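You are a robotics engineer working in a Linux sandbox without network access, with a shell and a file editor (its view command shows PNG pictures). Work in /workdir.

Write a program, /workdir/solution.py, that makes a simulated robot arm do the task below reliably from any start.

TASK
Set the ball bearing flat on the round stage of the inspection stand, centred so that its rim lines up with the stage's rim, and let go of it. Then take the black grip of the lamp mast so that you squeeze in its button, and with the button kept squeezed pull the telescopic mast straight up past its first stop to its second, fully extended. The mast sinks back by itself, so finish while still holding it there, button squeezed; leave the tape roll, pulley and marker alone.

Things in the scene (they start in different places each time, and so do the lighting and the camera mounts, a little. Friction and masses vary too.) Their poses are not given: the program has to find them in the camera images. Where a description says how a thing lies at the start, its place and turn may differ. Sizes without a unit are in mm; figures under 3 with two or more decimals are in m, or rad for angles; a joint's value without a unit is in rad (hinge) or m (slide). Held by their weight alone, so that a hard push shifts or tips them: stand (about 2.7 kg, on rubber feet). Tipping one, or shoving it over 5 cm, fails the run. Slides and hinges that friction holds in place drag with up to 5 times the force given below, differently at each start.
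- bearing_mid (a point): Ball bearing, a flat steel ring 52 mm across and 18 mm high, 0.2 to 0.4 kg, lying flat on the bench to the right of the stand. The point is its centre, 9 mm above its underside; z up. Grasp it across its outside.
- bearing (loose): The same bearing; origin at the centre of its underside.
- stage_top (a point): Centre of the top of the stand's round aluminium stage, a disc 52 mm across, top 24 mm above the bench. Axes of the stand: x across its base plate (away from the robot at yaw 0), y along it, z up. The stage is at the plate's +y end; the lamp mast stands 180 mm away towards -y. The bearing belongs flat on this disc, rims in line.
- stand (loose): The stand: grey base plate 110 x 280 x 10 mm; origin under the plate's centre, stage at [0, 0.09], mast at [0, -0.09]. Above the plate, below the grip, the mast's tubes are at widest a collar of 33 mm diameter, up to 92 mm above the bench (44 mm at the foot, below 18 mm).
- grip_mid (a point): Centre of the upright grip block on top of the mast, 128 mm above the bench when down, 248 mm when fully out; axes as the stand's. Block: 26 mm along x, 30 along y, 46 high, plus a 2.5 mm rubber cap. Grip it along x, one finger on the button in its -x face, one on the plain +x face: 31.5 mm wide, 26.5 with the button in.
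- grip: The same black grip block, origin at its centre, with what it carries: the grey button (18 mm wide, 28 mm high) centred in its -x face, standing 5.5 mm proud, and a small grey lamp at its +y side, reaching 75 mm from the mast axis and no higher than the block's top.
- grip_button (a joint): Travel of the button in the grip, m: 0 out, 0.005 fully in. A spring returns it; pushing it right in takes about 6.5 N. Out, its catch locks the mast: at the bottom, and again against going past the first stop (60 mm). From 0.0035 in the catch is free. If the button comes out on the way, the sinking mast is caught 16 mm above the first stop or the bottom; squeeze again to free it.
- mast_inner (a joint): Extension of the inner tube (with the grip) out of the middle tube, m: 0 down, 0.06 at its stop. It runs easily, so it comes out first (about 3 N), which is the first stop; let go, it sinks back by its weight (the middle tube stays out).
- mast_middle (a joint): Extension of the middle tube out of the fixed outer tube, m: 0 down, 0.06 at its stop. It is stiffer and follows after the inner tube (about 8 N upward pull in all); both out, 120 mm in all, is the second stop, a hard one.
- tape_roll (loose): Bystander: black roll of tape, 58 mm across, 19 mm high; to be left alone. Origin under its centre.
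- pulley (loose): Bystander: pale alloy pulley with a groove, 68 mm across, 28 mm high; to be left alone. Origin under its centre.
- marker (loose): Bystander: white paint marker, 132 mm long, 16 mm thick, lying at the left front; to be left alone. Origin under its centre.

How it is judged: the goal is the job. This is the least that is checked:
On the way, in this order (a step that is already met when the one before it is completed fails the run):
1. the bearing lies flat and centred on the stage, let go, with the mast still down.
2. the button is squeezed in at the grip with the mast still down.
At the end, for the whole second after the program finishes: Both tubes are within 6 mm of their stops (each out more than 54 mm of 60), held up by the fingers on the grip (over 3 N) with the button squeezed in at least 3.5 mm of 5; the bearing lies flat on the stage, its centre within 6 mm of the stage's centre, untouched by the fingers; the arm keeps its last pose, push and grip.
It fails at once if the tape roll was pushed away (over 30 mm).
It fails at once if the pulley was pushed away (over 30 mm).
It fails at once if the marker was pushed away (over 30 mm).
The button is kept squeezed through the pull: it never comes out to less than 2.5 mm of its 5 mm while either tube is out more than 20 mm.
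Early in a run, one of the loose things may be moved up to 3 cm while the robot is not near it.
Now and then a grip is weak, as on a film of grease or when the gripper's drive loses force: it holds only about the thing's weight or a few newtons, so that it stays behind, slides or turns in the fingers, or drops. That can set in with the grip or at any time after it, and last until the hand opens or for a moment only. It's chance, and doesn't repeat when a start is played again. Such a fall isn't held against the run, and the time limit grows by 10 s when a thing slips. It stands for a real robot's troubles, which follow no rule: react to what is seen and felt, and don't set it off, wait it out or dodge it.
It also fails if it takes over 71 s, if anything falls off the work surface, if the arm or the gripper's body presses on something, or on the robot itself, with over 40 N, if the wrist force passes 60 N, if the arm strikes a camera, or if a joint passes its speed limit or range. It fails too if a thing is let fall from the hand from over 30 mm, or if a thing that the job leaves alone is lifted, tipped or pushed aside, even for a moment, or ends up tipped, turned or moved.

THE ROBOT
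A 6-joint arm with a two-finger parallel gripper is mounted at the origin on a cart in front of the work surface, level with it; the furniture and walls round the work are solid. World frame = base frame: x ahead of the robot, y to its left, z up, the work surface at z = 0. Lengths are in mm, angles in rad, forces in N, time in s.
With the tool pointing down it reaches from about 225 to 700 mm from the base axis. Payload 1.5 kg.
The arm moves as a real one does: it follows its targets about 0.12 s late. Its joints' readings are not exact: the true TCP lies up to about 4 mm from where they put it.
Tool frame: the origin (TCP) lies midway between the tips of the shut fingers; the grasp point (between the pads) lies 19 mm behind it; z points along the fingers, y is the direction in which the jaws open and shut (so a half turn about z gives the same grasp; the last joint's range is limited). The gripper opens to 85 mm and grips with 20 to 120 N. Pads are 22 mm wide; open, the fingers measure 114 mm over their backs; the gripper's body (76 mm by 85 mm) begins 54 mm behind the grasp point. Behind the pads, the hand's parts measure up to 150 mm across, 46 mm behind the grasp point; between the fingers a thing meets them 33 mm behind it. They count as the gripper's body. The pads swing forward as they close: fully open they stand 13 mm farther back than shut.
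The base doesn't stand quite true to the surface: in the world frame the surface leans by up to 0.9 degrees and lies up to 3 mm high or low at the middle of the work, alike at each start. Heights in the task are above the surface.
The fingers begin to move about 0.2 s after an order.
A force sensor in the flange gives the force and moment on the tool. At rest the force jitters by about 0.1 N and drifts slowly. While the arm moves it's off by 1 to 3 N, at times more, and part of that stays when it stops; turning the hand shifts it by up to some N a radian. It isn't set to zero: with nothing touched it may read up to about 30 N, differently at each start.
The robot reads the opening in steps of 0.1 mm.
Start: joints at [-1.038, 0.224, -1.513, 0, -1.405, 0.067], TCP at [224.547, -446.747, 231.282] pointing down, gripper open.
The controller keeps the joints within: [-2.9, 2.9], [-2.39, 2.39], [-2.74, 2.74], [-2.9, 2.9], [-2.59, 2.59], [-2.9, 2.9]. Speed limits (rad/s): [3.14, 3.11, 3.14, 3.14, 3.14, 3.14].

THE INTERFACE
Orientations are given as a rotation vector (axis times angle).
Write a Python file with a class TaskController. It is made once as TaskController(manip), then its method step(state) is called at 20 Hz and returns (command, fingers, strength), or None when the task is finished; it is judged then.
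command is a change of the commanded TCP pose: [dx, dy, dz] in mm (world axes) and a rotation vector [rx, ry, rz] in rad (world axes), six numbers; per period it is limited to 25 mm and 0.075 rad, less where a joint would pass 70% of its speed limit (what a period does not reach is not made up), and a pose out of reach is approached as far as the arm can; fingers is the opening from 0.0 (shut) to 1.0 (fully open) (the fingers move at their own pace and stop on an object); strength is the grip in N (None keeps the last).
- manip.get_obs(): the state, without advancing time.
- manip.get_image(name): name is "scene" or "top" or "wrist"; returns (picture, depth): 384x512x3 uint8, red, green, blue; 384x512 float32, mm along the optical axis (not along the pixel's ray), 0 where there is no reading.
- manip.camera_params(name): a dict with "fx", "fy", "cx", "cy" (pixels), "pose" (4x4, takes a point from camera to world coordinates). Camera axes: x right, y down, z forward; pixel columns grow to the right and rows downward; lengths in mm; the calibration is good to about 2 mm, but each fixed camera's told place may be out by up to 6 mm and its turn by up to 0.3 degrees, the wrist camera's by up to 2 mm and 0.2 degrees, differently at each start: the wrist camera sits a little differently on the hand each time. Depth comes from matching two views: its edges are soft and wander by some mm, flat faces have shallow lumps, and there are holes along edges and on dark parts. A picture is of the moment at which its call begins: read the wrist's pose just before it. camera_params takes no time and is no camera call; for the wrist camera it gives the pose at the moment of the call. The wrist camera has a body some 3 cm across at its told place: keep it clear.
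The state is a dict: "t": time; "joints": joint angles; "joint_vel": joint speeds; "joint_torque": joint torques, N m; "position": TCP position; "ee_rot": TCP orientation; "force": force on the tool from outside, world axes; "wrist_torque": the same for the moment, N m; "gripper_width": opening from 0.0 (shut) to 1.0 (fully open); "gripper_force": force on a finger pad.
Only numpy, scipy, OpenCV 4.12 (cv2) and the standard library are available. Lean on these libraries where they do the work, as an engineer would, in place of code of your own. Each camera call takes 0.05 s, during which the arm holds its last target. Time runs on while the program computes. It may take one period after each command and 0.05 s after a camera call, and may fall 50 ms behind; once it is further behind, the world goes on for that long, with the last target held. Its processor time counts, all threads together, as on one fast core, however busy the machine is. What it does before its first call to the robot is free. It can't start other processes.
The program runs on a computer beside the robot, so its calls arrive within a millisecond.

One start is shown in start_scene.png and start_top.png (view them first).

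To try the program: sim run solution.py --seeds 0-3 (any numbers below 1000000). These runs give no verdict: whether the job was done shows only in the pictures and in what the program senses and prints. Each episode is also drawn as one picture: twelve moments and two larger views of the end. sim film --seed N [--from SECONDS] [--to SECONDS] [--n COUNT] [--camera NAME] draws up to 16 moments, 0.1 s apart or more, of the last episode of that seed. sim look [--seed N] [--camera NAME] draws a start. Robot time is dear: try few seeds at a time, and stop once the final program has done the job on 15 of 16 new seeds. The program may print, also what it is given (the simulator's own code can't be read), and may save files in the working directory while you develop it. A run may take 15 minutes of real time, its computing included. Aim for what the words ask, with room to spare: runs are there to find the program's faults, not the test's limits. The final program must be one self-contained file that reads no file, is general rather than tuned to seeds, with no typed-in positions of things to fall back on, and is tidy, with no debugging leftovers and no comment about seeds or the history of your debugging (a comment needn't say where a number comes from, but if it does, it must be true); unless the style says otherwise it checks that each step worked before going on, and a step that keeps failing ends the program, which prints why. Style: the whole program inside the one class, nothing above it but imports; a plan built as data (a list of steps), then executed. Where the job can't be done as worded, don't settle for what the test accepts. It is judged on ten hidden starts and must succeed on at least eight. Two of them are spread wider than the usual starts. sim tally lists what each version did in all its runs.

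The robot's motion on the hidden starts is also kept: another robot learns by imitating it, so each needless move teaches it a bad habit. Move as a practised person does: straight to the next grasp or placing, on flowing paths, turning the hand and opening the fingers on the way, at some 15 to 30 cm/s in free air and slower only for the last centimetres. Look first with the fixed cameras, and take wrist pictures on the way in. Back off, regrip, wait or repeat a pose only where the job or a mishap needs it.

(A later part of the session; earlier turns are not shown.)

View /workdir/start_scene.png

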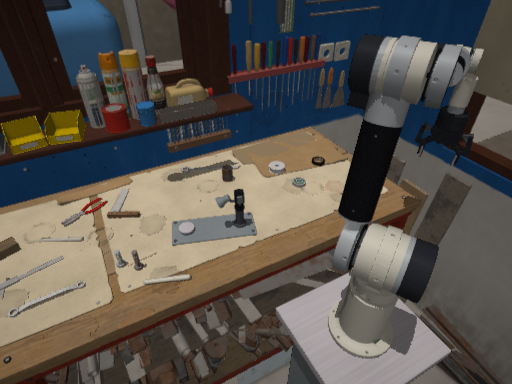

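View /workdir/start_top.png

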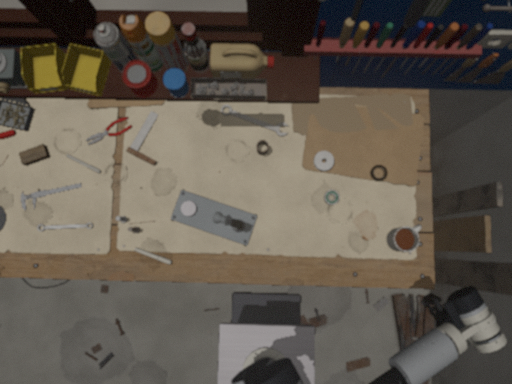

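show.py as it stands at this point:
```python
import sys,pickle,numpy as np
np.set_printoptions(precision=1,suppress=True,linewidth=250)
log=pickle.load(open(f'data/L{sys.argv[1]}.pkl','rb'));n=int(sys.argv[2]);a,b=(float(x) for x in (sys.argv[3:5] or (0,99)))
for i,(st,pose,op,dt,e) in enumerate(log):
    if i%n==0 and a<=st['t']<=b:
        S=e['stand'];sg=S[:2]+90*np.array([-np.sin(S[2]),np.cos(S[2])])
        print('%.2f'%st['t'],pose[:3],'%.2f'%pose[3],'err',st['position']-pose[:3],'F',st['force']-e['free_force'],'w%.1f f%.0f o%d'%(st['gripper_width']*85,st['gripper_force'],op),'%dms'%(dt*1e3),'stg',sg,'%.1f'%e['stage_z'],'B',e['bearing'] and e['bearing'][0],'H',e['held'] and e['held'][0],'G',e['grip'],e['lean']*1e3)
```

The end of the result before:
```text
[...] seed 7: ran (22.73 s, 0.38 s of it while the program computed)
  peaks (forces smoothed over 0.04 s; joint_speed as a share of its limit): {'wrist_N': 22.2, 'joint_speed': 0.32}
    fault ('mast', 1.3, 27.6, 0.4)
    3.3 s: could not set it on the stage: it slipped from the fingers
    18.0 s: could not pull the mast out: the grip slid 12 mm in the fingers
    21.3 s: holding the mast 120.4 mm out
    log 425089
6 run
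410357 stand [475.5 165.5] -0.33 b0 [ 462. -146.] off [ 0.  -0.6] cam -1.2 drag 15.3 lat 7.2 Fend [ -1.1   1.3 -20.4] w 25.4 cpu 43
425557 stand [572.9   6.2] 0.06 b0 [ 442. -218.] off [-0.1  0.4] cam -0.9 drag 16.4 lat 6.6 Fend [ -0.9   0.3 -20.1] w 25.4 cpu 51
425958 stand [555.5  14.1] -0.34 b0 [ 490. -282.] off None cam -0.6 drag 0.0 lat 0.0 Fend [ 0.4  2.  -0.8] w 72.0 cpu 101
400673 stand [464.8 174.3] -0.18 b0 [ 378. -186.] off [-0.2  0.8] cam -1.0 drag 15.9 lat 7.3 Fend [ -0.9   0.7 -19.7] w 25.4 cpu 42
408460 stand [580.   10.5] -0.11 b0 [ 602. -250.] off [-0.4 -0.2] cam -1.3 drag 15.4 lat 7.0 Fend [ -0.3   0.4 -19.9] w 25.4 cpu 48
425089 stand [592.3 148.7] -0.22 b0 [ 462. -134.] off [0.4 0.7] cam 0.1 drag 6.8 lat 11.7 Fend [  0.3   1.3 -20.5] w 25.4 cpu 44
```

```bash
cd /workdir; sim film --seed 4 --from 4.1 --to 6.2 --n 12 --camera scene; python3 show.py 408460 1 9 17.5 | cut -c1-95;  python3 show.py 425089 2 2.6 7.2 | cut -c1-175; python3 show.py 425089 1 12 19 | cut -c1-95; ls -t pics | head -12
```

View /workdir/pics/part_4_0.png

```text
picture: /workdir/pics/part_1_4.png
9.00 [572. -81. 112.] -1.67 err [0.6 0.3 1.7] F [ 0.4  0.  -0.1] w52.1 f0 o0 0ms stg [589.5 100
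9.05 [572. -81. 112.] -1.67 err [0.5 0.1 1.5] F [ 0.4 -0.6  0.1] w44.9 f0 o0 0ms stg [589.5 100
9.10 [572. -81. 112.] -1.67 err [0.4 0.  1.3] F [ 0.5 -0.5 -0.1] w37.4 f0 o0 0ms stg [589.5 100
9.15 [572. -81. 112.] -1.67 err [ 0.2 -0.1  1.1] F [-4.5  0.3  3.8] w30.0 f2 o0 0ms stg [589.5 
9.20 [572. -81. 112.] -1.67 err [ 0.3 -0.2  1.3] F [ 0.2  0.3 12.4] w25.4 f54 o0 0ms stg [589.5
9.25 [572.  -81.  113.7] -1.67 err [ 0.3 -0.2 -0.5] F [ 0.5  0.7 10.9] w25.4 f53 o0 39ms stg [5
9.40 [572.  -81.1 120.2] -1.67 err [ 0.3 -0.1 -6.9] F [ 0.5  0.1 11.1] w25.4 f53 o0 14ms stg [5
9.50 [572.  -81.1 127.2] -1.67 err [  0.3  -0.1 -14. ] F [ 0.8 -0.1 11.2] w25.4 f53 o0 17ms stg
9.60 [572.3 -81.2 134.2] -1.67 err [ -0.4   0.  -20.8] F [ 6.  -0.  -1.1] w25.4 f53 o0 18ms stg
9.70 [572.5 -81.3 141.2] -1.67 err [ -1.4   0.2 -24.5] F [ 6.9 -0.9 -7.8] w25.4 f52 o0 18ms stg
9.80 [572.7 -81.4 148.2] -1.67 err [ -1.4   0.3 -24.6] F [ 5.9 -1.5 -6.4] w25.4 f53 o0 17ms stg
9.90 [572.8 -81.5 155.2] -1.67 err [ -2.    0.3 -24.5] F [ 3.   0.3 -7.3] w27.5 f7 o0 18ms stg 
10.00 [572.8 -81.5 162.2] -1.67 err [ -1.8   0.1 -22.4] F [ 1.7  0.6 -8. ] w27.6 f6 o0 17ms stg
10.10 [572.8 -81.6 169.2] -1.67 err [ -1.5   0.1 -19.8] F [-0.1  0.8 -6. ] w27.6 f5 o0 17ms stg
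10.20 [572.8 -81.6 176.2] -1.67 err [ -1.2   0.  -18.2] F [-0.6 -0.2 -6.9] w27.6 f5 o0 18ms stg
10.30 [572.7 -81.6 183.2] -1.67 err [ -0.9  -0.1 -17.4] F [-1.3 -0.  -7.1] w27.6 f4 o0 16ms stg
10.40 [572.7 -81.7 190.2] -1.67 err [ -0.6  -0.1 -16.8] F [-3.4  0.4 -7.2] w27.6 f4 o0 20ms stg
10.50 [572.7 -81.6 181.2] -1.67 err [-0.5 -0.4 -0.7] F [-2.2  0.6 -7.4] w27.6 f4 o0 18ms stg [5
10.60 [572.6 -81.6 172.2] -1.67 err [-0.  -0.5 15.4] F [-3.7 -0.7 -5.5] w27.6 f4 o0 16ms stg [5
10.70 [572.3 -81.6 163.2] -1.67 err [ 0.6 -0.6 25. ] F [-5.3 -0.3 -1.5] w27.6 f3 o0 17ms stg [5
10.80 [572.1 -81.5 154.2] -1.67 err [ 2.1 -0.7 30. ] F [-6.5 -0.2  1.2] w27.6 f3 o0 18ms stg [5
10.90 [571.8 -81.4 145.2] -1.67 err [ 2.1 -0.8 31.1] F [-6.2 -0.8  3. ] w27.6 f3 o0 19ms stg [5
11.00 [571.5 -81.3 136.2] -1.67 err [ 2.3 -0.9 31. ] F [-5.8  0.8  3.1] w27.6 f3 o0 19ms stg [5
11.10 [571.3 -81.2 129.1] -1.67 err [ 2.2 -1.  29. ] F [-6.7  1.3  2.3] w27.6 f3 o0 16ms stg [5
11.20 [571.3 -81.2 129.1] -1.67 err [ 2.  -0.9 19.9] F [-4.2  1.5  1.9] w27.6 f3 o0 17ms stg [5
11.30 [571.3 -81.2 129.1] -1.67 err [ 1.8 -0.9 12.1] F [-6.3  1.7  1.3] w27.6 f3 o0 18ms stg [5
11.40 [571.3 -81.2 129.1] -1.67 err [ 1.5 -0.9  9.1] F [-5.9  2.6  1.6] w27.6 f3 o0 16ms stg [5
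11.50 [571.3 -81.2 129.1] -1.67 err [ 1.8 -0.9  8.9] F [-6.   2.5  1.4] w27.6 f3 o0 20ms stg [5
11.60 [571.3 -81.2 129.1] -1.67 err [ 1.9 -0.9  8.9] F [-6.2  2.7  1.7] w27.6 f3 o0 20ms stg [5
11.70 [571.3 -81.2 129.1] -1.67 err [ 1.9 -0.9  8.9] F [-5.8  2.7  1.9] w27.6 f3 o0 21ms stg [5
11.80 [571.3 -81.2 129.1] -1.67 err [ 1.9 -0.9  8.9] F [-5.5  2.6  2. ] w27.6 f3 o0 19ms stg [5
11.90 [571.3 -81.2 129.1] -1.67 err [ 1.9 -0.9  8.9] F [-6.1  2.7  1.8] w27.6 f3 o0 19ms stg [5
12.00 [571.3 -81.2 129.1] -1.67 err [ 1.9 -0.9  8.9] F [-6.   2.4  1.8] w27.6 f3 o0 18ms stg [5
12.10 [571.3 -81.2 129.1] -1.67 err [ 1.9 -0.9  8.9] F [-6.   2.7  1.5] w27.6 f3 o0 18ms stg [5
12.20 [571.3 -81.2 129.1] -1.67 err [ 1.9 -0.9  8.9] F [-5.8  2.5  1.8] w27.6 f3 o0 17ms stg [5
12.30 [571.3 -81.2 129.1] -1.67 err [ 1.9 -0.9  8.9] F [-5.8  2.7  1.9] w27.6 f3 o0 17ms stg [5
12.40 [571.3 -81.2 129.1] -1.67 err [ 1.9 -0.9  8.9] F [-6.2  2.7  1.8] w27.6 f3 o0 18ms stg [5
12.50 [571.3 -81.2 129.1] -1.67 err [ 1.9 -0.9  8.9] F [-6.   2.6  2. ] w27.6 f3 o0 21ms stg [5
12.60 [571.3 -81.2 129.1] -1.67 err [ 1.9 -0.9  8.9] F [-6.   2.7  2. ] w27.6 f3 o0 20ms stg [5
12.70 [571.3 -81.2 129.1] -1.67 err [ 1.9 -0.9  8.9] F [-5.9  2.5  1.8] w27.6 f3 o0 23ms stg [5
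12.80 [571.3 -81.2 129.1] -1.67 err [ 1.9 -0.9  8.9] F [-6.1  2.4  1.9] w27.6 f3 o0 17ms stg [5
12.90 [571.3 -81.2 129.1] -1.67 err [ 1.9 -0.9  8.9] F [-5.9  2.5  1.8] w27.6 f3 o0 20ms stg [5
13.00 [571.3 -81.2 129.1] -1.67 err [ 1.9 -0.9  8.9] F [-5.9  2.5  2.1] w27.6 f3 o0 21ms stg [5
13.10 [571.3 -81.2 129.1] -1.67 err [ 1.9 -0.9  8.9] F [-5.6  2.2  1.9] w27.6 f3 o0 17ms stg [5
13.20 [571.3 -81.2 129.1] -1.67 err [ 1.9 -0.9  8.9] F [-5.9  2.4  1.6] w27.6 f3 o0 16ms stg [5
13.30 [571.3 -81.2 129.1] -1.67 err [ 1.9 -0.9  8.9] F [-5.7  2.5  1.7] w27.6 f3 o0 19ms stg [5
13.40 [571.3 -81.2 129.1] -1.67 err [ 1.9 -0.9  8.9] F [-5.7  2.5  1.6] w27.6 f3 o0 19ms stg [5
13.50 [571.3 -81.2 129.1] -1.67 err [ 1.9 -0.9  8.9] F [-6.   2.4  2. ] w27.6 f3 o0 19ms stg [5
13.60 [571.3 -81.2 129.1] -1.67 err [ 1.9 -0.9  8.9] F [-5.6  2.3  1.8] w27.6 f3 o0 18ms stg [5
13.70 [571.3 -81.2 129.1] -1.67 err [ 1.9 -0.9  8.9] F [-5.9  2.5  1.7] w27.6 f3 o0 20ms stg [5
13.80 [571.3 -81.2 129.1] -1.67 err [ 1.9 -0.9  8.9] F [-5.9  2.3  1.8] w27.6 f3 o0 20ms stg [5
13.90 [571.3 -81.2 129.1] -1.67 err [ 1.9 -0.9  8.9] F [-5.8  2.5  2.2] w27.6 f3 o0 17ms stg [5
14.00 [571.3 -81.2 129.1] -1.67 err [ 1.9 -0.9  8.9] F [-5.9  2.5  1.5] w27.6 f3 o0 18ms stg [5
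14.10 [571.3 -81.2 129.1] -1.67 err [ 1.9 -0.9  8.9] F [-6.2  2.2  1.9] w27.6 f3 o0 18ms stg [5
14.20 [571.3 -81.2 129.1] -1.67 err [ 1.9 -0.9  8.9] F [-5.7  2.7  2.1] w27.6 f3 o0 19ms stg [5
14.30 [571.3 -81.2 129.1] -1.67 err [ 1.9 -0.9  8.9] F [-5.9  2.3  1.8] w27.6 f3 o0 20ms stg [5
14.40 [571.3 -81.2 129.1] -1.67 err [ 1.9 -0.9  8.9] F [-5.8  2.4  1.7] w27.6 f3 o0 17ms stg [5
14.50 [571.3 -81.2 129.1] -1.67 err [ 1.9 -0.9  8.9] F [-5.8  2.2  1.8] w27.6 f3 o0 19ms stg [5
14.60 [571.3 -81.2 129.1] -1.67 err [ 1.9 -0.9  8.9] F [-6.1  2.6  1.5] w27.6 f3 o0 17ms stg [5
14.70 [571.3 -81.2 129.1] -1.67 err [ 1.9 -0.9  8.9] F [-5.9  2.4  2.3] w27.6 f3 o0 16ms stg [5
14.80 [571.3 -81.2 129.1] -1.67 err [ 1.9 -0.9  8.9] F [-5.9  2.5  2. ] w27.6 f3 o0 18ms stg [5
14.90 [571.3 -81.2 129.1] -1.67 err [ 1.9 -0.9  8.9] F [-6.2  2.9  2.2] w27.6 f3 o0 20ms stg [5
15.00 [571.3 -81.2 129.1] -1.67 err [ 1.9 -0.9  8.9] F [-6.2  2.6  2.1] w27.6 f3 o0 19ms stg [5
15.10 [571.3 -81.2 129.1] -1.67 err [ 1.9 -0.9  8.9] F [-5.8  2.6  2. ] w27.6 f3 o0 20ms stg [5
15.20 [571.3 -81.2 129.1] -1.67 err [ 1.9 -0.9  8.9] F [-5.6  2.8  2. ] w27.6 f3 o0 21ms stg [5
15.30 [571.3 -81.2 129.1] -1.67 err [ 1.9 -0.9  8.9] F [-6.   2.6  2. ] w27.6 f3 o0 16ms stg [5
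15.40 [571.3 -81.2 129.1] -1.67 err [ 1.9 -0.9  8.9] F [-5.7  2.6  1.8] w27.6 f3 o0 19ms stg [5
15.50 [571.1 -81.2 138. ] -1.67 err [ 2.1 -0.9  0. ] F [-5.6  2.4  2. ] w27.6 f3 o58 17ms stg [
15.60 [571.1 -81.2 138. ] -1.67 err [ 2.1 -0.9  0. ] F [-5.9  2.5  1.6] w27.6 f3 o58 0ms stg [5
15.65 [571.1 -81.2 138. ] -1.67 err [ 2.1 -0.9  0. ] F [-5.8  2.3  2. ] w27.6 f3 o58 0ms stg [5
15.70 [571.1 -81.2 138. ] -1.67 err [ 1.2 -0.8  0. ] F [-5.   3.4  0.8] w27.6 f3 o58 0ms stg [5
15.75 [571.1 -81.2 138. ] -1.67 err [ 0.5 -0.8  0. ] F [-2.1  2.8 -0.3] w27.6 f4 o58 0ms stg [5
15.80 [571.1 -81.2 138. ] -1.67 err [ 0.7 -0.9  0.2] F [ 0.8 -1.  -0.1] w33.5 f0 o58 0ms stg [5
15.85 [571.1 -81.2 138. ] -1.67 err [ 1.2 -0.9  0.6] F [ 1.1 -0.9 -0.4] w40.8 f0 o58 0ms stg [5
15.90 [571.1 -81.2 138. ] -1.67 err [ 1.5 -1.   0.9] F [ 0.9 -0.6 -1. ] w48.3 f0 o58 0ms stg [5
15.95 [571.2 -81.2 134.8] -1.67 err [ 1.1 -0.9  4.2] F [ 0.3 -0.8 -0.7] w55.6 f0 o58 22ms stg [
16.05 [571.4 -81.3 130.6] -1.67 err [ 0.6 -0.7  8.4] F [ 0.8 -0.8 -0.8] w58.0 f0 o58 0ms stg [5
16.10 [571.5 -81.4 127.3] -1.68 err [ 0.5 -0.7 11.7] F [ 0.5 -0.6 -1. ] w58.0 f0 o58 0ms stg [5
16.15 [571.6 -81.5 124.8] -1.68 err [ 0.5 -0.6 14.2] F [-0.5 -0.5 -0.9] w58.0 f0 o58 0ms stg [5
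16.20 [571.7 -81.5 122.9] -1.68 err [ 1.9 -0.7 15.6] F [ 0.8 -1.8  0.4] w58.0 f0 o58 0ms stg [5
16.25 [571.7 -81.5 121.7] -1.68 err [ 2.8 -0.8 14.3] F [ 0.7 -1.1  0.4] w58.0 f0 o58 0ms stg [5
16.30 [571.7 -81.5 121.7] -1.68 err [ 2.3 -0.7 10.5] F [-0.1 -2.2 -0.5] w58.0 f0 o58 0ms stg [5
16.35 [571.7 -81.5 121.7] -1.68 err [ 1.4 -0.7  6.8] F [0. 0. 0.] w58.0 f0 o0 0ms stg [589.5 10
16.40 [571.7 -81.5 121.7] -1.68 err [ 0.7 -0.6  4.1] F [0. 0. 0.] w58.0 f0 o0 0ms stg [589.5 10
16.45 [571.7 -81.5 121.7] -1.68 err [ 0.4 -0.6  2.6] F [0. 0. 0.] w58.0 f0 o0 0ms stg [589.5 10
16.50 [571.7 -81.5 121.7] -1.68 err [ 0.4 -0.6  2. ] F [0. 0. 0.] w58.0 f0 o0 0ms stg [589.5 10
16.55 [571.7 -81.5 121.7] -1.68 err [ 0.5 -0.6  1.7] F [0. 0. 0.] w58.0 f0 o0 0ms stg [589.5 10
16.60 [571.7 -81.5 121.7] -1.68 err [ 0.5 -0.6  1.6] F [-0.   0.1 -0.6] w52.1 f0 o0 0ms stg [58
16.65 [571.7 -81.5 121.7] -1.68 err [ 0.4 -0.6  1.5] F [ 0.2 -0.3 -0.4] w44.9 f0 o0 0ms stg [58
16.70 [571.7 -81.5 121.7] -1.68 err [ 0.4 -0.6  1.3] F [ 0.  -0.1 -0.7] w37.4 f0 o0 0ms stg [58
16.75 [571.7 -81.5 121.7] -1.68 err [ 0.2 -0.5  1.1] F [-4.5 -0.   2.6] w29.9 f2 o0 0ms stg [58
16.80 [571.7 -81.5 121.7] -1.68 err [ 0.  -0.5  0.9] F [-1.7  0.2  1.7] w25.4 f54 o0 0ms stg [5
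16.85 [571.7 -81.5 123.5] -1.68 err [-0.1 -0.5 -1. ] F [-1.1  0.1  1.7] w25.4 f54 o0 36ms stg [
17.00 [571.7 -81.6 130. ] -1.68 err [-0.1 -0.5 -7.6] F [-1.1  0.   1.3] w25.4 f54 o0 16ms stg [
17.10 [571.7 -81.6 137. ] -1.68 err [ -0.1  -0.4 -14.6] F [-1.1  0.   1. ] w25.4 f54 o0 16ms st
17.20 [571.9 -81.7 144. ] -1.68 err [ -0.8  -0.3 -21.3] F [ 5.6 -0.6 -7.9] w25.4 f54 o0 15ms st
17.30 [572.  -81.7 151. ] -1.68 err [ -1.1  -0.2 -23.2] F [ 3.3 -0.1 -7.4] w25.4 f54 o0 16ms st
17.40 [572.1 -81.8 158. ] -1.68 err [ -1.1  -0.2 -22.8] F [ 3.7  0.2 -7.6] w25.4 f54 o0 14ms st
17.50 [572.2 -81.9 165. ] -1.68 err [ -1.1  -0.2 -21.1] F [ 4.9  0.2 -7.6] w25.4 f54 o0 14ms st
2.69 [ 458.1 -132.3    1.4] -1.45 err [ 0.5 -0.7  2. ] F [0. 0. 0.] w72.0 f0 o0 0ms stg [593.4 230.6] 29.1 B [ 458.1 -132.3   17.4] H None G None [-5.7 13.9]
2.79 [ 458.1 -132.3    1.4] -1.45 err [ 0.6 -0.6  1.6] F [0.  0.3 0.2] w59.1 f0 o0 0ms stg [593.4 230.6] 29.1 B [ 458.1 -132.3   17.4] H None G None [-5.7 13.9]
2.89 [ 458.1 -132.3    1.4] -1.45 err [ 0.9 -0.7  1.7] F [-0.2 -0.2 21.7] w49.5 f39 o0 0ms stg [593.4 230.6] 29.1 B [ 458.1 -132.3   17.4] H None G None [-5.7 13.9]
3.04 [ 458.2 -132.2    9.6] -1.45 err [ 0.6 -0.7 -6.9] F [ 0.5 -0.2 -1.8] w49.4 f43 o0 0ms stg [593.4 230.6] 29.1 B None H [ -0.6   0.  -14.4] G None [-5.7 13.9]
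3.14 [ 458.3 -131.8   24.9] -1.45 err [ -0.   -1.  -21.8] F [ 1.5 -0.1 -2.7] w50.3 f16 o0 0ms stg [593.4 230.6] 29.1 B None H [ -0.6   0.  -14.4] G None [-5.7 13.9]
3.29 [ 459.6 -128.5   62.4] -1.45 err [ -5.5  -2.8 -45.5] F [-0.1 -1.8 -1.7] w47.5 f0 o0 0ms stg [593.4 230.6] 29.1 B None H [ -0.3   0.1 -11.9] G None [-5.7 13.9]
3.39 [ 459.6 -128.5   62.4] -1.45 err [ -4.9  -1.2 -25.2] F [-2.1 -0.2 -0.3] w32.0 f0 o72 0ms stg [593.4 230.6] 29.1 B None H None G None [-5.7 13.9]
3.49 [ 459.6 -128.5   62.4] -1.45 err [-0.6 -0.3 -5.2] F [ 0.  -0.   1.4] w16.0 f0 o72 0ms stg [593.4 230.6] 29.1 B None H None G None [-5.7 13.9]
3.59 [ 459.6 -128.5   62.4] -1.45 err [-0.4  0.1 -0.9] F [-0.5  0.1 -0.7] w0.9 f0 o72 0ms stg [593.4 230.6] 29.1 B None H None G None [-5.7 13.9]
3.74 [ 459.6 -128.5   62.4] -1.45 err [-1.1  0.3 -0.7] F [-0.9  0.1 -1. ] w21.5 f0 o72 0ms stg [593.4 230.6] 29.1 B [ 453.6 -131.9   17.5] H None G None [-5.7 13.9]
3.84 [ 459.6 -128.5   62.4] -1.45 err [-0.4  0.1 -0.2] F [-0.3 -0.5 -0.9] w36.5 f0 o72 0ms stg [593.4 230.6] 29.1 B [ 453.6 -131.9   17.5] H None G None [-5.7 13.9]
3.94 [ 459.6 -128.5   62.4] -1.45 err [-0.2  0.1  0.1] F [-0.2  0.  -0.8] w51.3 f0 o72 0ms stg [593.4 230.6] 29.1 B [ 453.6 -131.9   17.5] H None G None [-5.7 13.9]
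4.04 [ 458.3 -129.2   54.2] -1.45 err [1.2 0.8 8.3] F [-0.4 -0.1 -1.3] w65.8 f0 o72 0ms stg [593.4 230.6] 29.1 B [ 453.6 -131.9   17.5] H None G None [-5.7 13.9]
4.14 [ 455.9 -130.6   39.2] -1.52 err [ 4.1  2.  23.1] F [-1.8 -0.9 -0.1] w72.0 f0 o72 0ms stg [593.4 230.6] 29.1 B [ 453.6 -131.9   17.5] H None G None [-5.7 13.9]
4.29 [ 453.8 -131.8   16.3] -1.62 err [ 7.1  3.  32.1] F [-0.5  0.2  0.7] w72.0 f0 o72 0ms stg [593.4 230.6] 29.1 B [ 453.6 -131.9   17.5] H None G None [-5.7 13.9]
4.44 [ 453.8 -131.8    4.7] -1.62 err [ 4.   2.1 20.8] F [ 2.1 -0.4 -1.4] w72.0 f0 o72 0ms stg [593.4 230.6] 29.1 B [ 453.8 -131.8   17.5] H None G None [-5.7 13.9]
4.54 [ 453.8 -131.8    1.5] -1.62 err [ 3.7  1.6 12.9] F [-0.1 -0.4  0.3] w72.0 f0 o72 0ms stg [593.4 230.6] 29.1 B [ 453.8 -131.8   17.5] H None G None [-5.7 13.9]
4.64 [ 453.8 -131.8    1.5] -1.62 err [2.1 1.1 5. ] F [0. 0. 0.] w72.0 f0 o0 0ms stg [593.4 230.6] 29.1 B [ 453.8 -131.8   17.5] H None G None [-5.7 13.9]
4.74 [ 453.8 -131.8    1.5] -1.62 err [1.1 0.5 2. ] F [0. 0. 0.] w72.0 f0 o0 0ms stg [593.4 230.6] 29.1 B [ 453.8 -131.8   17.5] H None G None [-5.7 13.9]
4.84 [ 453.8 -131.8    1.5] -1.62 err [ 1.  -0.   1.6] F [0. 0. 0.] w72.0 f0 o0 0ms stg [593.4 230.6] 29.1 B [ 453.8 -131.8   17.5] H None G None [-5.7 13.9]
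4.94 [ 453.8 -131.8    1.5] -1.62 err [ 0.8 -0.3  1.5] F [-0.  -0.   0.1] w59.1 f0 o0 0ms stg [593.4 230.6] 29.1 B [ 453.8 -131.8   17.5] H None G None [-5.7 13.9]
5.04 [ 453.8 -131.8    1.5] -1.62 err [ 1.1 -0.5  1.6] F [ 0.8  0.4 18.9] w49.4 f40 o0 0ms stg [593.4 230.6] 29.1 B [ 453.8 -131.8   17.5] H None G None [-5.7 13.9]
5.19 [ 453.9 -131.7    9.8] -1.62 err [ 1.  -0.6 -6.6] F [ 0.7  0.4 20.5] w49.4 f40 o0 0ms stg [593.4 230.6] 29.1 B None H [ -0.5   0.  -14.4] G None [-5.7 13.9]
5.29 [ 454.  -131.3   25. ] -1.62 err [  0.5  -0.9 -21.5] F [-0.3 -0.5 -4.7] w49.3 f42 o0 0ms stg [593.4 230.6] 29.1 B None H [ -0.5   0.  -14.4] G None [-5.7 13.9]
5.44 [ 455.3 -128.    62.4] -1.62 err [ -5.7  -3.  -46.2] F [ 0.2  0.3 -5.2] w49.3 f42 o0 0ms stg [593.4 230.6] 29.1 B None H [ -0.5   0.  -14.2] G None [-5.7 13.9]
5.54 [ 457.2 -123.2   88.9] -1.62 err [ -8.1  -7.4 -52.5] F [-1.1 -0.1 -5.4] w49.3 f42 o0 0ms stg [593.4 230.6] 29.1 B None H [ -0.5   0.  -14.2] G None [-5.7 13.9]
5.69 [ 462.  -110.6  127. ] -1.61 err [ -7.4 -16.6 -48.4] F [ 1.6 -1.2 -3.9] w49.3 f42 o0 0ms stg [593.4 230.6] 29.1 B None H [ -0.5   0.1 -14.3] G None [-5.7 13.9]
5.79 [467.1 -97.6 150. ] -1.59 err [-11.7 -23.2 -49.9] F [-1.7 -1.3 -4.9] w49.3 f42 o0 0ms stg [593.4 230.6] 29.1 B None H [ -0.5   0.1 -14.3] G None [-5.7 13.9]
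5.94 [477.4 -70.7 178.3] -1.57 err [-13.1 -33.6 -38.1] F [-0.9 -1.9 -4. ] w49.3 f42 o0 0ms stg [593.4 230.6] 29.1 B None H [ -0.5   0.1 -14.3] G None [-7.4 11. ]
6.04 [485.8 -49.1 191.9] -1.55 err [-17.2 -40.7 -34.1] F [-0.4 -0.5 -4.7] w49.3 f42 o0 0ms stg [593.4 230.6] 29.1 B None H [ -0.5   0.1 -14.3] G None [-7.4 11. ]
6.19 [499.5 -13.6 205.9] -1.53 err [-16.9 -44.9 -20.9] F [ 0.4 -0.4 -2.7] w49.3 f42 o0 0ms stg [593.4 230.6] 29.1 B None H [ -0.5   0.1 -14.3] G None [-9.5  8.6]
6.29 [509.   11.  211.6] -1.51 err [-19.3 -48.8 -14.3] F [-3.3 -1.  -1.4] w49.3 f42 o0 0ms stg [593.4 230.6] 29.1 B None H [ -0.5   0.1 -14.3] G None [-9.5  8.6]
6.44 [536.3  54.4 215.1] -1.48 err [-30.2 -53.7  -4.2] F [ 1.   1.1 -2.3] w49.3 f42 o0 0ms stg [609.4 238. ] 29.1 B None H [ -0.6   0.1 -14.2] G None [-11.1   6.9]
6.54 [548.2  80.6 214.2] -1.46 err [-31.6 -59.1  -0.1] F [-1.1 -0.4 -4.2] w49.3 f42 o0 0ms stg [609.4 238. ] 29.1 B None H [ -0.6   0.1 -14.2] G None [-11.1   6.9]
6.69 [565.9 117.4 204.4] -1.44 err [-25.5 -56.   11.2] F [ 0.9  0.7 -3.7] w49.3 f42 o0 0ms stg [612.1 236.9] 25.0 B None H [ -0.5  -0.  -14.2] G None [-12.6   6.4]
6.79 [575.5 141.5 196.7] -1.42 err [-24.6 -57.6  15.8] F [-1.3 -2.9 -2.2] w49.3 f42 o0 0ms stg [612.1 236.9] 25.0 B None H [ -0.5  -0.  -14.2] G None [-12.6   6.4]
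6.94 [588.4 175.3 179.5] -1.41 err [-18.1 -50.5  22.5] F [-0.3 -0.8 -2.4] w49.3 f42 o0 0ms stg [611.5 236.6] 25.0 B None H [ -0.6   0.1 -14.2] G None [-13.7   6.3]
7.04 [596.  195.1 162.8] -1.40 err [-17.4 -48.3  30.5] F [-1.7  0.3 -0.9] w49.3 f42 o0 0ms stg [611.5 236.6] 25.0 B None H [ -0.6   0.1 -14.2] G None [-13.7   6.3]
7.19 [605.  216.6 130.3] -1.40 err [-13.4 -33.6  40. ] F [ 0.5  1.1 -2.6] w49.3 f42 o0 0ms stg [612.1 236. ] 25.0 B None H [ -0.6   0.1 -14.2] G None [-14.9   6.3]
12.04 [575.   58.3 190.1] -1.79 err [ -0.7  -0.1 -17.8] F [ 2.3  1.5 -5.6] w25.4 f52 o0 16ms st
12.14 [575.1  58.3 197.1] -1.79 err [ -1.2  -0.2 -18.9] F [  2.7   1.3 -16.2] w25.4 f51 o0 18ms
12.24 [575.1  58.2 204.1] -1.79 err [ -1.2  -0.3 -18.8] F [  2.6   1.5 -15.8] w25.4 f51 o0 17ms
12.34 [575.   58.1 211.1] -1.79 err [ -1.   -0.3 -17.7] F [  0.4   0.8 -15.9] w25.4 f51 o0 18ms
12.44 [575.   58.  218.1] -1.79 err [ -0.9  -0.2 -17. ] F [ -0.9   0.  -16.3] w25.4 f51 o0 15ms
12.54 [574.9  58.  225.1] -1.79 err [ -0.7  -0.2 -16.2] F [-3.2 -0.5 -8.8] w27.5 f4 o0 17ms stg
12.64 [574.8  58.1 218.1] -1.79 err [-0.  -0.3 -0.6] F [-3.5  1.  -6.8] w27.6 f3 o0 17ms stg [6
12.74 [574.6  58.2 209.1] -1.79 err [ 0.4 -0.3 15.1] F [-4.3  0.5 -5. ] w27.6 f3 o0 16ms stg [6
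12.84 [574.4  58.3 200.1] -1.79 err [ 0.8 -0.4 24.5] F [-5.4  0.6 -2.1] w27.6 f3 o0 17ms stg [6
12.94 [574.2  58.4 191.1] -1.79 err [ 1.3 -0.5 28.9] F [-6.4 -0.1 -0.2] w24.8 f53 o0 14ms stg [
13.04 [574.   58.5 182.1] -1.79 err [ 1.3 -0.6 30.7] F [-5.4 -0.1 -0.3] w24.8 f53 o0 17ms stg [
13.14 [573.8  58.6 173.1] -1.79 err [ 1.3 -0.7 31.4] F [-6.4  0.8 -0. ] w24.8 f53 o0 16ms stg [
13.24 [573.7  58.7 164.1] -1.79 err [ 1.4 -0.9 31.3] F [-5.5  2.  -0.4] w24.8 f53 o0 15ms stg [
13.34 [573.4  58.9 155.1] -1.79 err [ 1.5 -1.  31.2] F [-5.1  1.1 -0.8] w24.8 f53 o0 19ms stg [
13.44 [573.2  59.1 146.1] -1.79 err [ 1.7 -1.2 31.1] F [-5.8  2.6 -0.1] w24.8 f53 o0 18ms stg [
13.54 [572.9  59.4 137.1] -1.79 err [ 1.8 -1.5 31.1] F [-6.5  3.4 -1.9] w24.8 f53 o0 19ms stg [
13.64 [572.7  59.5 133.5] -1.79 err [ 2.1 -1.6 26.6] F [-9.3  4.5  9.5] w24.8 f55 o0 17ms stg [
13.74 [572.7  59.5 133.5] -1.79 err [ 2.  -1.6 18.4] F [-8.9  4.5  8.3] w24.8 f55 o0 19ms stg [
13.84 [572.7  59.5 133.5] -1.79 err [ 1.9 -1.6 12.6] F [-8.8  6.1  8.4] w24.8 f54 o0 16ms stg [
13.94 [572.7  59.5 133.5] -1.79 err [ 1.9 -1.6 11.1] F [-9.1  6.4  8.7] w24.8 f55 o0 19ms stg [
14.04 [572.7  59.5 133.5] -1.79 err [ 1.9 -1.6 11. ] F [-9.3  6.4  8.8] w24.8 f55 o0 18ms stg [
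14.14 [572.7  59.5 133.5] -1.79 err [ 1.9 -1.6 10.9] F [-9.2  6.6  9. ] w24.8 f55 o0 17ms stg [
14.24 [572.7  59.5 133.5] -1.79 err [ 1.9 -1.6 10.9] F [-9.5  6.4  9.2] w24.8 f55 o0 19ms stg [
14.34 [572.7  59.5 133.5] -1.79 err [ 1.9 -1.6 10.9] F [-9.1  6.1  8.9] w24.8 f55 o0 18ms stg [
14.44 [572.7  59.5 133.5] -1.79 err [ 1.9 -1.6 10.9] F [-9.2  6.   9. ] w24.8 f55 o0 17ms stg [
14.54 [572.7  59.5 133.5] -1.79 err [ 1.9 -1.6 10.9] F [-9.3  6.3  9. ] w24.8 f55 o0 19ms stg [
14.64 [572.7  59.5 133.5] -1.79 err [ 1.9 -1.6 10.9] F [-9.2  6.2  8.9] w24.8 f55 o0 18ms stg [
14.74 [572.7  59.5 133.5] -1.79 err [ 1.9 -1.6 10.9] F [-9.5  6.3  9. ] w24.8 f55 o0 26ms stg [
14.84 [572.7  59.5 133.5] -1.79 err [ 1.9 -1.6 10.9] F [-9.2  6.2  8.7] w24.8 f55 o0 20ms stg [
14.94 [572.7  59.5 133.5] -1.79 err [ 1.9 -1.6 10.9] F [-9.1  6.2  9. ] w24.8 f55 o0 18ms stg [
15.04 [572.7  59.5 133.5] -1.79 err [ 1.9 -1.6 10.9] F [-9.3  6.1  8.9] w24.8 f55 o0 20ms stg [
15.14 [572.7  59.5 133.5] -1.79 err [ 1.9 -1.6 10.9] F [-9.4  6.4  8.5] w24.8 f55 o0 18ms stg [
15.24 [572.7  59.5 133.5] -1.79 err [ 1.9 -1.6 10.9] F [-9.3  6.1  8.7] w24.8 f55 o0 20ms stg [
15.34 [572.7  59.5 133.5] -1.79 err [ 1.9 -1.6 10.9] F [-9.2  6.2  8.8] w24.8 f55 o0 18ms stg [
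15.44 [572.7  59.5 133.5] -1.79 err [ 1.9 -1.6 10.9] F [-9.   6.1  8.8] w24.8 f55 o0 18ms stg [
15.54 [572.7  59.5 133.5] -1.79 err [ 1.9 -1.6 10.9] F [-9.3  6.3  9. ] w24.8 f55 o0 20ms stg [
15.64 [572.7  59.5 133.5] -1.79 err [ 1.9 -1.6 10.9] F [-9.1  5.9  8.8] w24.8 f55 o0 20ms stg [
15.74 [572.7  59.5 133.5] -1.79 err [ 1.9 -1.6 10.9] F [-9.5  6.3  8.8] w24.8 f55 o0 20ms stg [
15.84 [572.7  59.5 133.5] -1.79 err [ 1.9 -1.6 10.9] F [-9.3  6.3  9.1] w24.8 f55 o0 17ms stg [
15.94 [572.7  59.5 133.5] -1.79 err [ 1.9 -1.6 10.9] F [-9.   6.1  9. ] w24.8 f55 o0 20ms stg [
16.04 [572.7  59.5 133.5] -1.79 err [ 1.9 -1.6 10.9] F [-9.2  6.5  9. ] w24.8 f55 o0 19ms stg [
16.14 [572.7  59.5 133.5] -1.79 err [ 1.9 -1.6 10.9] F [-9.5  6.1  8.9] w24.8 f55 o0 16ms stg [
16.24 [572.7  59.5 133.5] -1.79 err [ 1.9 -1.6 10.9] F [-9.3  5.8  8.9] w24.8 f55 o0 24ms stg [
16.34 [572.7  59.5 133.5] -1.79 err [ 1.9 -1.6 10.9] F [-9.1  5.9  9. ] w24.8 f55 o0 18ms stg [
16.44 [572.7  59.5 133.5] -1.79 err [ 1.9 -1.6 10.9] F [-9.2  6.2  8.9] w24.8 f55 o0 19ms stg [
16.54 [572.7  59.5 133.5] -1.79 err [ 1.9 -1.6 10.9] F [-9.5  6.3  8.9] w24.8 f55 o0 26ms stg [
16.64 [572.7  59.5 133.5] -1.79 err [ 1.9 -1.6 10.9] F [-9.4  6.3  8.7] w24.8 f55 o0 17ms stg [
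16.74 [572.7  59.5 133.5] -1.79 err [ 1.9 -1.6 10.9] F [-9.3  6.   9.1] w24.8 f55 o0 19ms stg [
16.84 [572.7  59.5 133.5] -1.79 err [ 1.9 -1.6 10.9] F [-9.8  6.3  8.6] w24.8 f55 o0 18ms stg [
16.94 [572.7  59.5 133.5] -1.79 err [ 1.9 -1.6 10.9] F [-9.5  6.2  9. ] w24.8 f55 o0 18ms stg [
17.04 [572.7  59.5 133.5] -1.79 err [ 1.9 -1.6 10.9] F [-9.2  6.1  8.9] w24.8 f55 o0 19ms stg [
17.14 [572.7  59.5 133.5] -1.79 err [ 1.9 -1.6 10.9] F [-9.1  5.9  9. ] w24.8 f55 o0 17ms stg [
17.24 [572.7  59.5 133.5] -1.79 err [ 1.9 -1.6 10.9] F [-9.4  6.5  8.9] w24.8 f55 o0 18ms stg [
17.34 [572.7  59.5 133.5] -1.79 err [ 1.9 -1.6 10.9] F [-9.3  6.3  8.9] w24.8 f55 o0 17ms stg [
17.44 [572.7  59.5 133.5] -1.79 err [ 1.9 -1.6 10.9] F [-9.4  6.   8.8] w24.8 f55 o0 20ms stg [
17.54 [572.7  59.5 133.5] -1.79 err [ 1.9 -1.6 10.9] F [-9.1  5.9  9. ] w24.8 f55 o0 17ms stg [
17.64 [572.4  59.6 144.5] -1.79 err [ 2.2 -1.7 -0. ] F [-9.   6.3  8.8] w24.8 f55 o58 21ms stg 
17.74 [572.4  59.6 144.5] -1.79 err [ 2.2 -1.7 -0. ] F [-9.3  6.2  8.7] w24.8 f55 o58 0ms stg [
17.79 [572.4  59.6 144.5] -1.79 err [ 2.1 -1.7  0. ] F [-7.8  6.9  7.7] w24.8 f54 o58 0ms stg [
17.84 [572.4  59.6 144.5] -1.79 err [ 1.7 -1.7  0.1] F [-3.   7.2 -1.5] w24.8 f53 o58 0ms stg [
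17.89 [572.4  59.6 144.5] -1.79 err [ 1.6 -1.7  0.4] F [-1.3  7.6 -3.8] w24.8 f53 o58 0ms stg [
17.94 [572.4  59.6 144.5] -1.79 err [ 1.2 -2.1  0.6] F [-1.8  0.3 -1.4] w30.7 f1 o58 0ms stg [6
17.99 [572.4  59.6 144.5] -1.79 err [ 1.5 -2.   1.1] F [-0.2 -1.1  0.3] w38.1 f0 o58 0ms stg [6
18.04 [572.4  59.6 144.5] -1.79 err [ 1.9 -2.   1.6] F [-0.2 -1.3  0.4] w45.4 f0 o58 0ms stg [6
18.09 [572.5  59.4 141.2] -1.79 err [ 1.7 -1.8  4.9] F [-0.2 -0.5 -0. ] w52.9 f0 o58 22ms stg [
18.19 [572.7  59.2 136.2] -1.79 err [ 1.  -1.7  9.9] F [-0.5 -0.7 -0.3] w58.0 f0 o58 0ms stg [6
18.24 [572.9  59.  132.3] -1.79 err [ 0.9 -1.5 13.8] F [-0.8 -0.9 -0.2] w58.0 f0 o58 0ms stg [6
18.29 [573.   58.9 129.3] -1.79 err [ 1.  -1.3 16.9] F [-1.4 -1.4 -0.5] w58.0 f0 o58 0ms stg [6
18.34 [573.1  58.8 126.9] -1.79 err [ 2.4 -1.  17.9] F [-0.9 -0.5  1.3] w58.0 f0 o58 0ms stg [6
18.39 [573.2  58.7 125.1] -1.79 err [ 2.8 -0.8 16.1] F [-0.4 -0.7  0.9] w58.0 f0 o58 0ms stg [6
18.44 [573.2  58.7 124.4] -1.79 err [ 2.1 -0.9 12.2] F [-0.1 -1.3  0.2] w58.0 f0 o58 0ms stg [6
18.49 [573.2  58.7 124.4] -1.79 err [ 1.3 -1.   7.9] F [0. 0. 0.] w58.0 f0 o0 0ms stg [612.2 23
18.54 [573.2  58.7 124.4] -1.79 err [ 0.7 -1.1  4.7] F [0. 0. 0.] w58.0 f0 o0 0ms stg [612.2 23
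18.59 [573.2  58.7 124.4] -1.79 err [ 0.4 -1.1  2.8] F [0. 0. 0.] w58.0 f0 o0 0ms stg [612.2 23
18.64 [573.2  58.7 124.4] -1.79 err [ 0.4 -0.8  1.9] F [0. 0. 0.] w58.0 f0 o0 0ms stg [612.2 23
18.69 [573.2  58.7 124.4] -1.79 err [ 0.4 -0.6  1.6] F [0. 0. 0.] w58.0 f0 o0 0ms stg [612.2 23
18.74 [573.2  58.7 124.4] -1.79 err [ 0.5 -0.4  1.6] F [-0.  -0.2 -0.2] w52.1 f0 o0 0ms stg [61
18.79 [573.2  58.7 124.4] -1.79 err [ 0.5 -0.4  1.5] F [ 0.3 -0.3 -0. ] w44.9 f0 o0 0ms stg [61
18.84 [573.2  58.7 124.4] -1.79 err [ 0.4 -0.3  1.3] F [ 0.6 -0.2  0.1] w37.4 f0 o0 0ms stg [61
18.89 [573.2  58.7 124.4] -1.79 err [ 0.3 -0.3  1.2] F [-3.3  0.1  0.9] w29.9 f2 o0 0ms stg [61
18.94 [573.2  58.7 124.4] -1.79 err [ 0.2 -0.3  1.1] F [-2.  -0.6  9.4] w25.4 f53 o0 0ms stg [6
18.99 [573.2  58.6 126.1] -1.79 err [ 0.2 -0.2 -0.6] F [-2.1 -0.3  7.1] w25.4 f53 o0 38ms stg [
part_1_4.png
placed.png
film_24_7.png
film_24_6.png
film_24_5.png
film_24_4.png
film_24_3.png
film_24_2.png
film_18_9.png
film_18_8.png
film_18_7.png
film_18_6.png
```

```text
The path /workdir/pics/part_4_0.png does not exist. Please provide a valid path.
```

View /workdir/pics/part_1_4.png

View /workdir/pics/film_24_4.png

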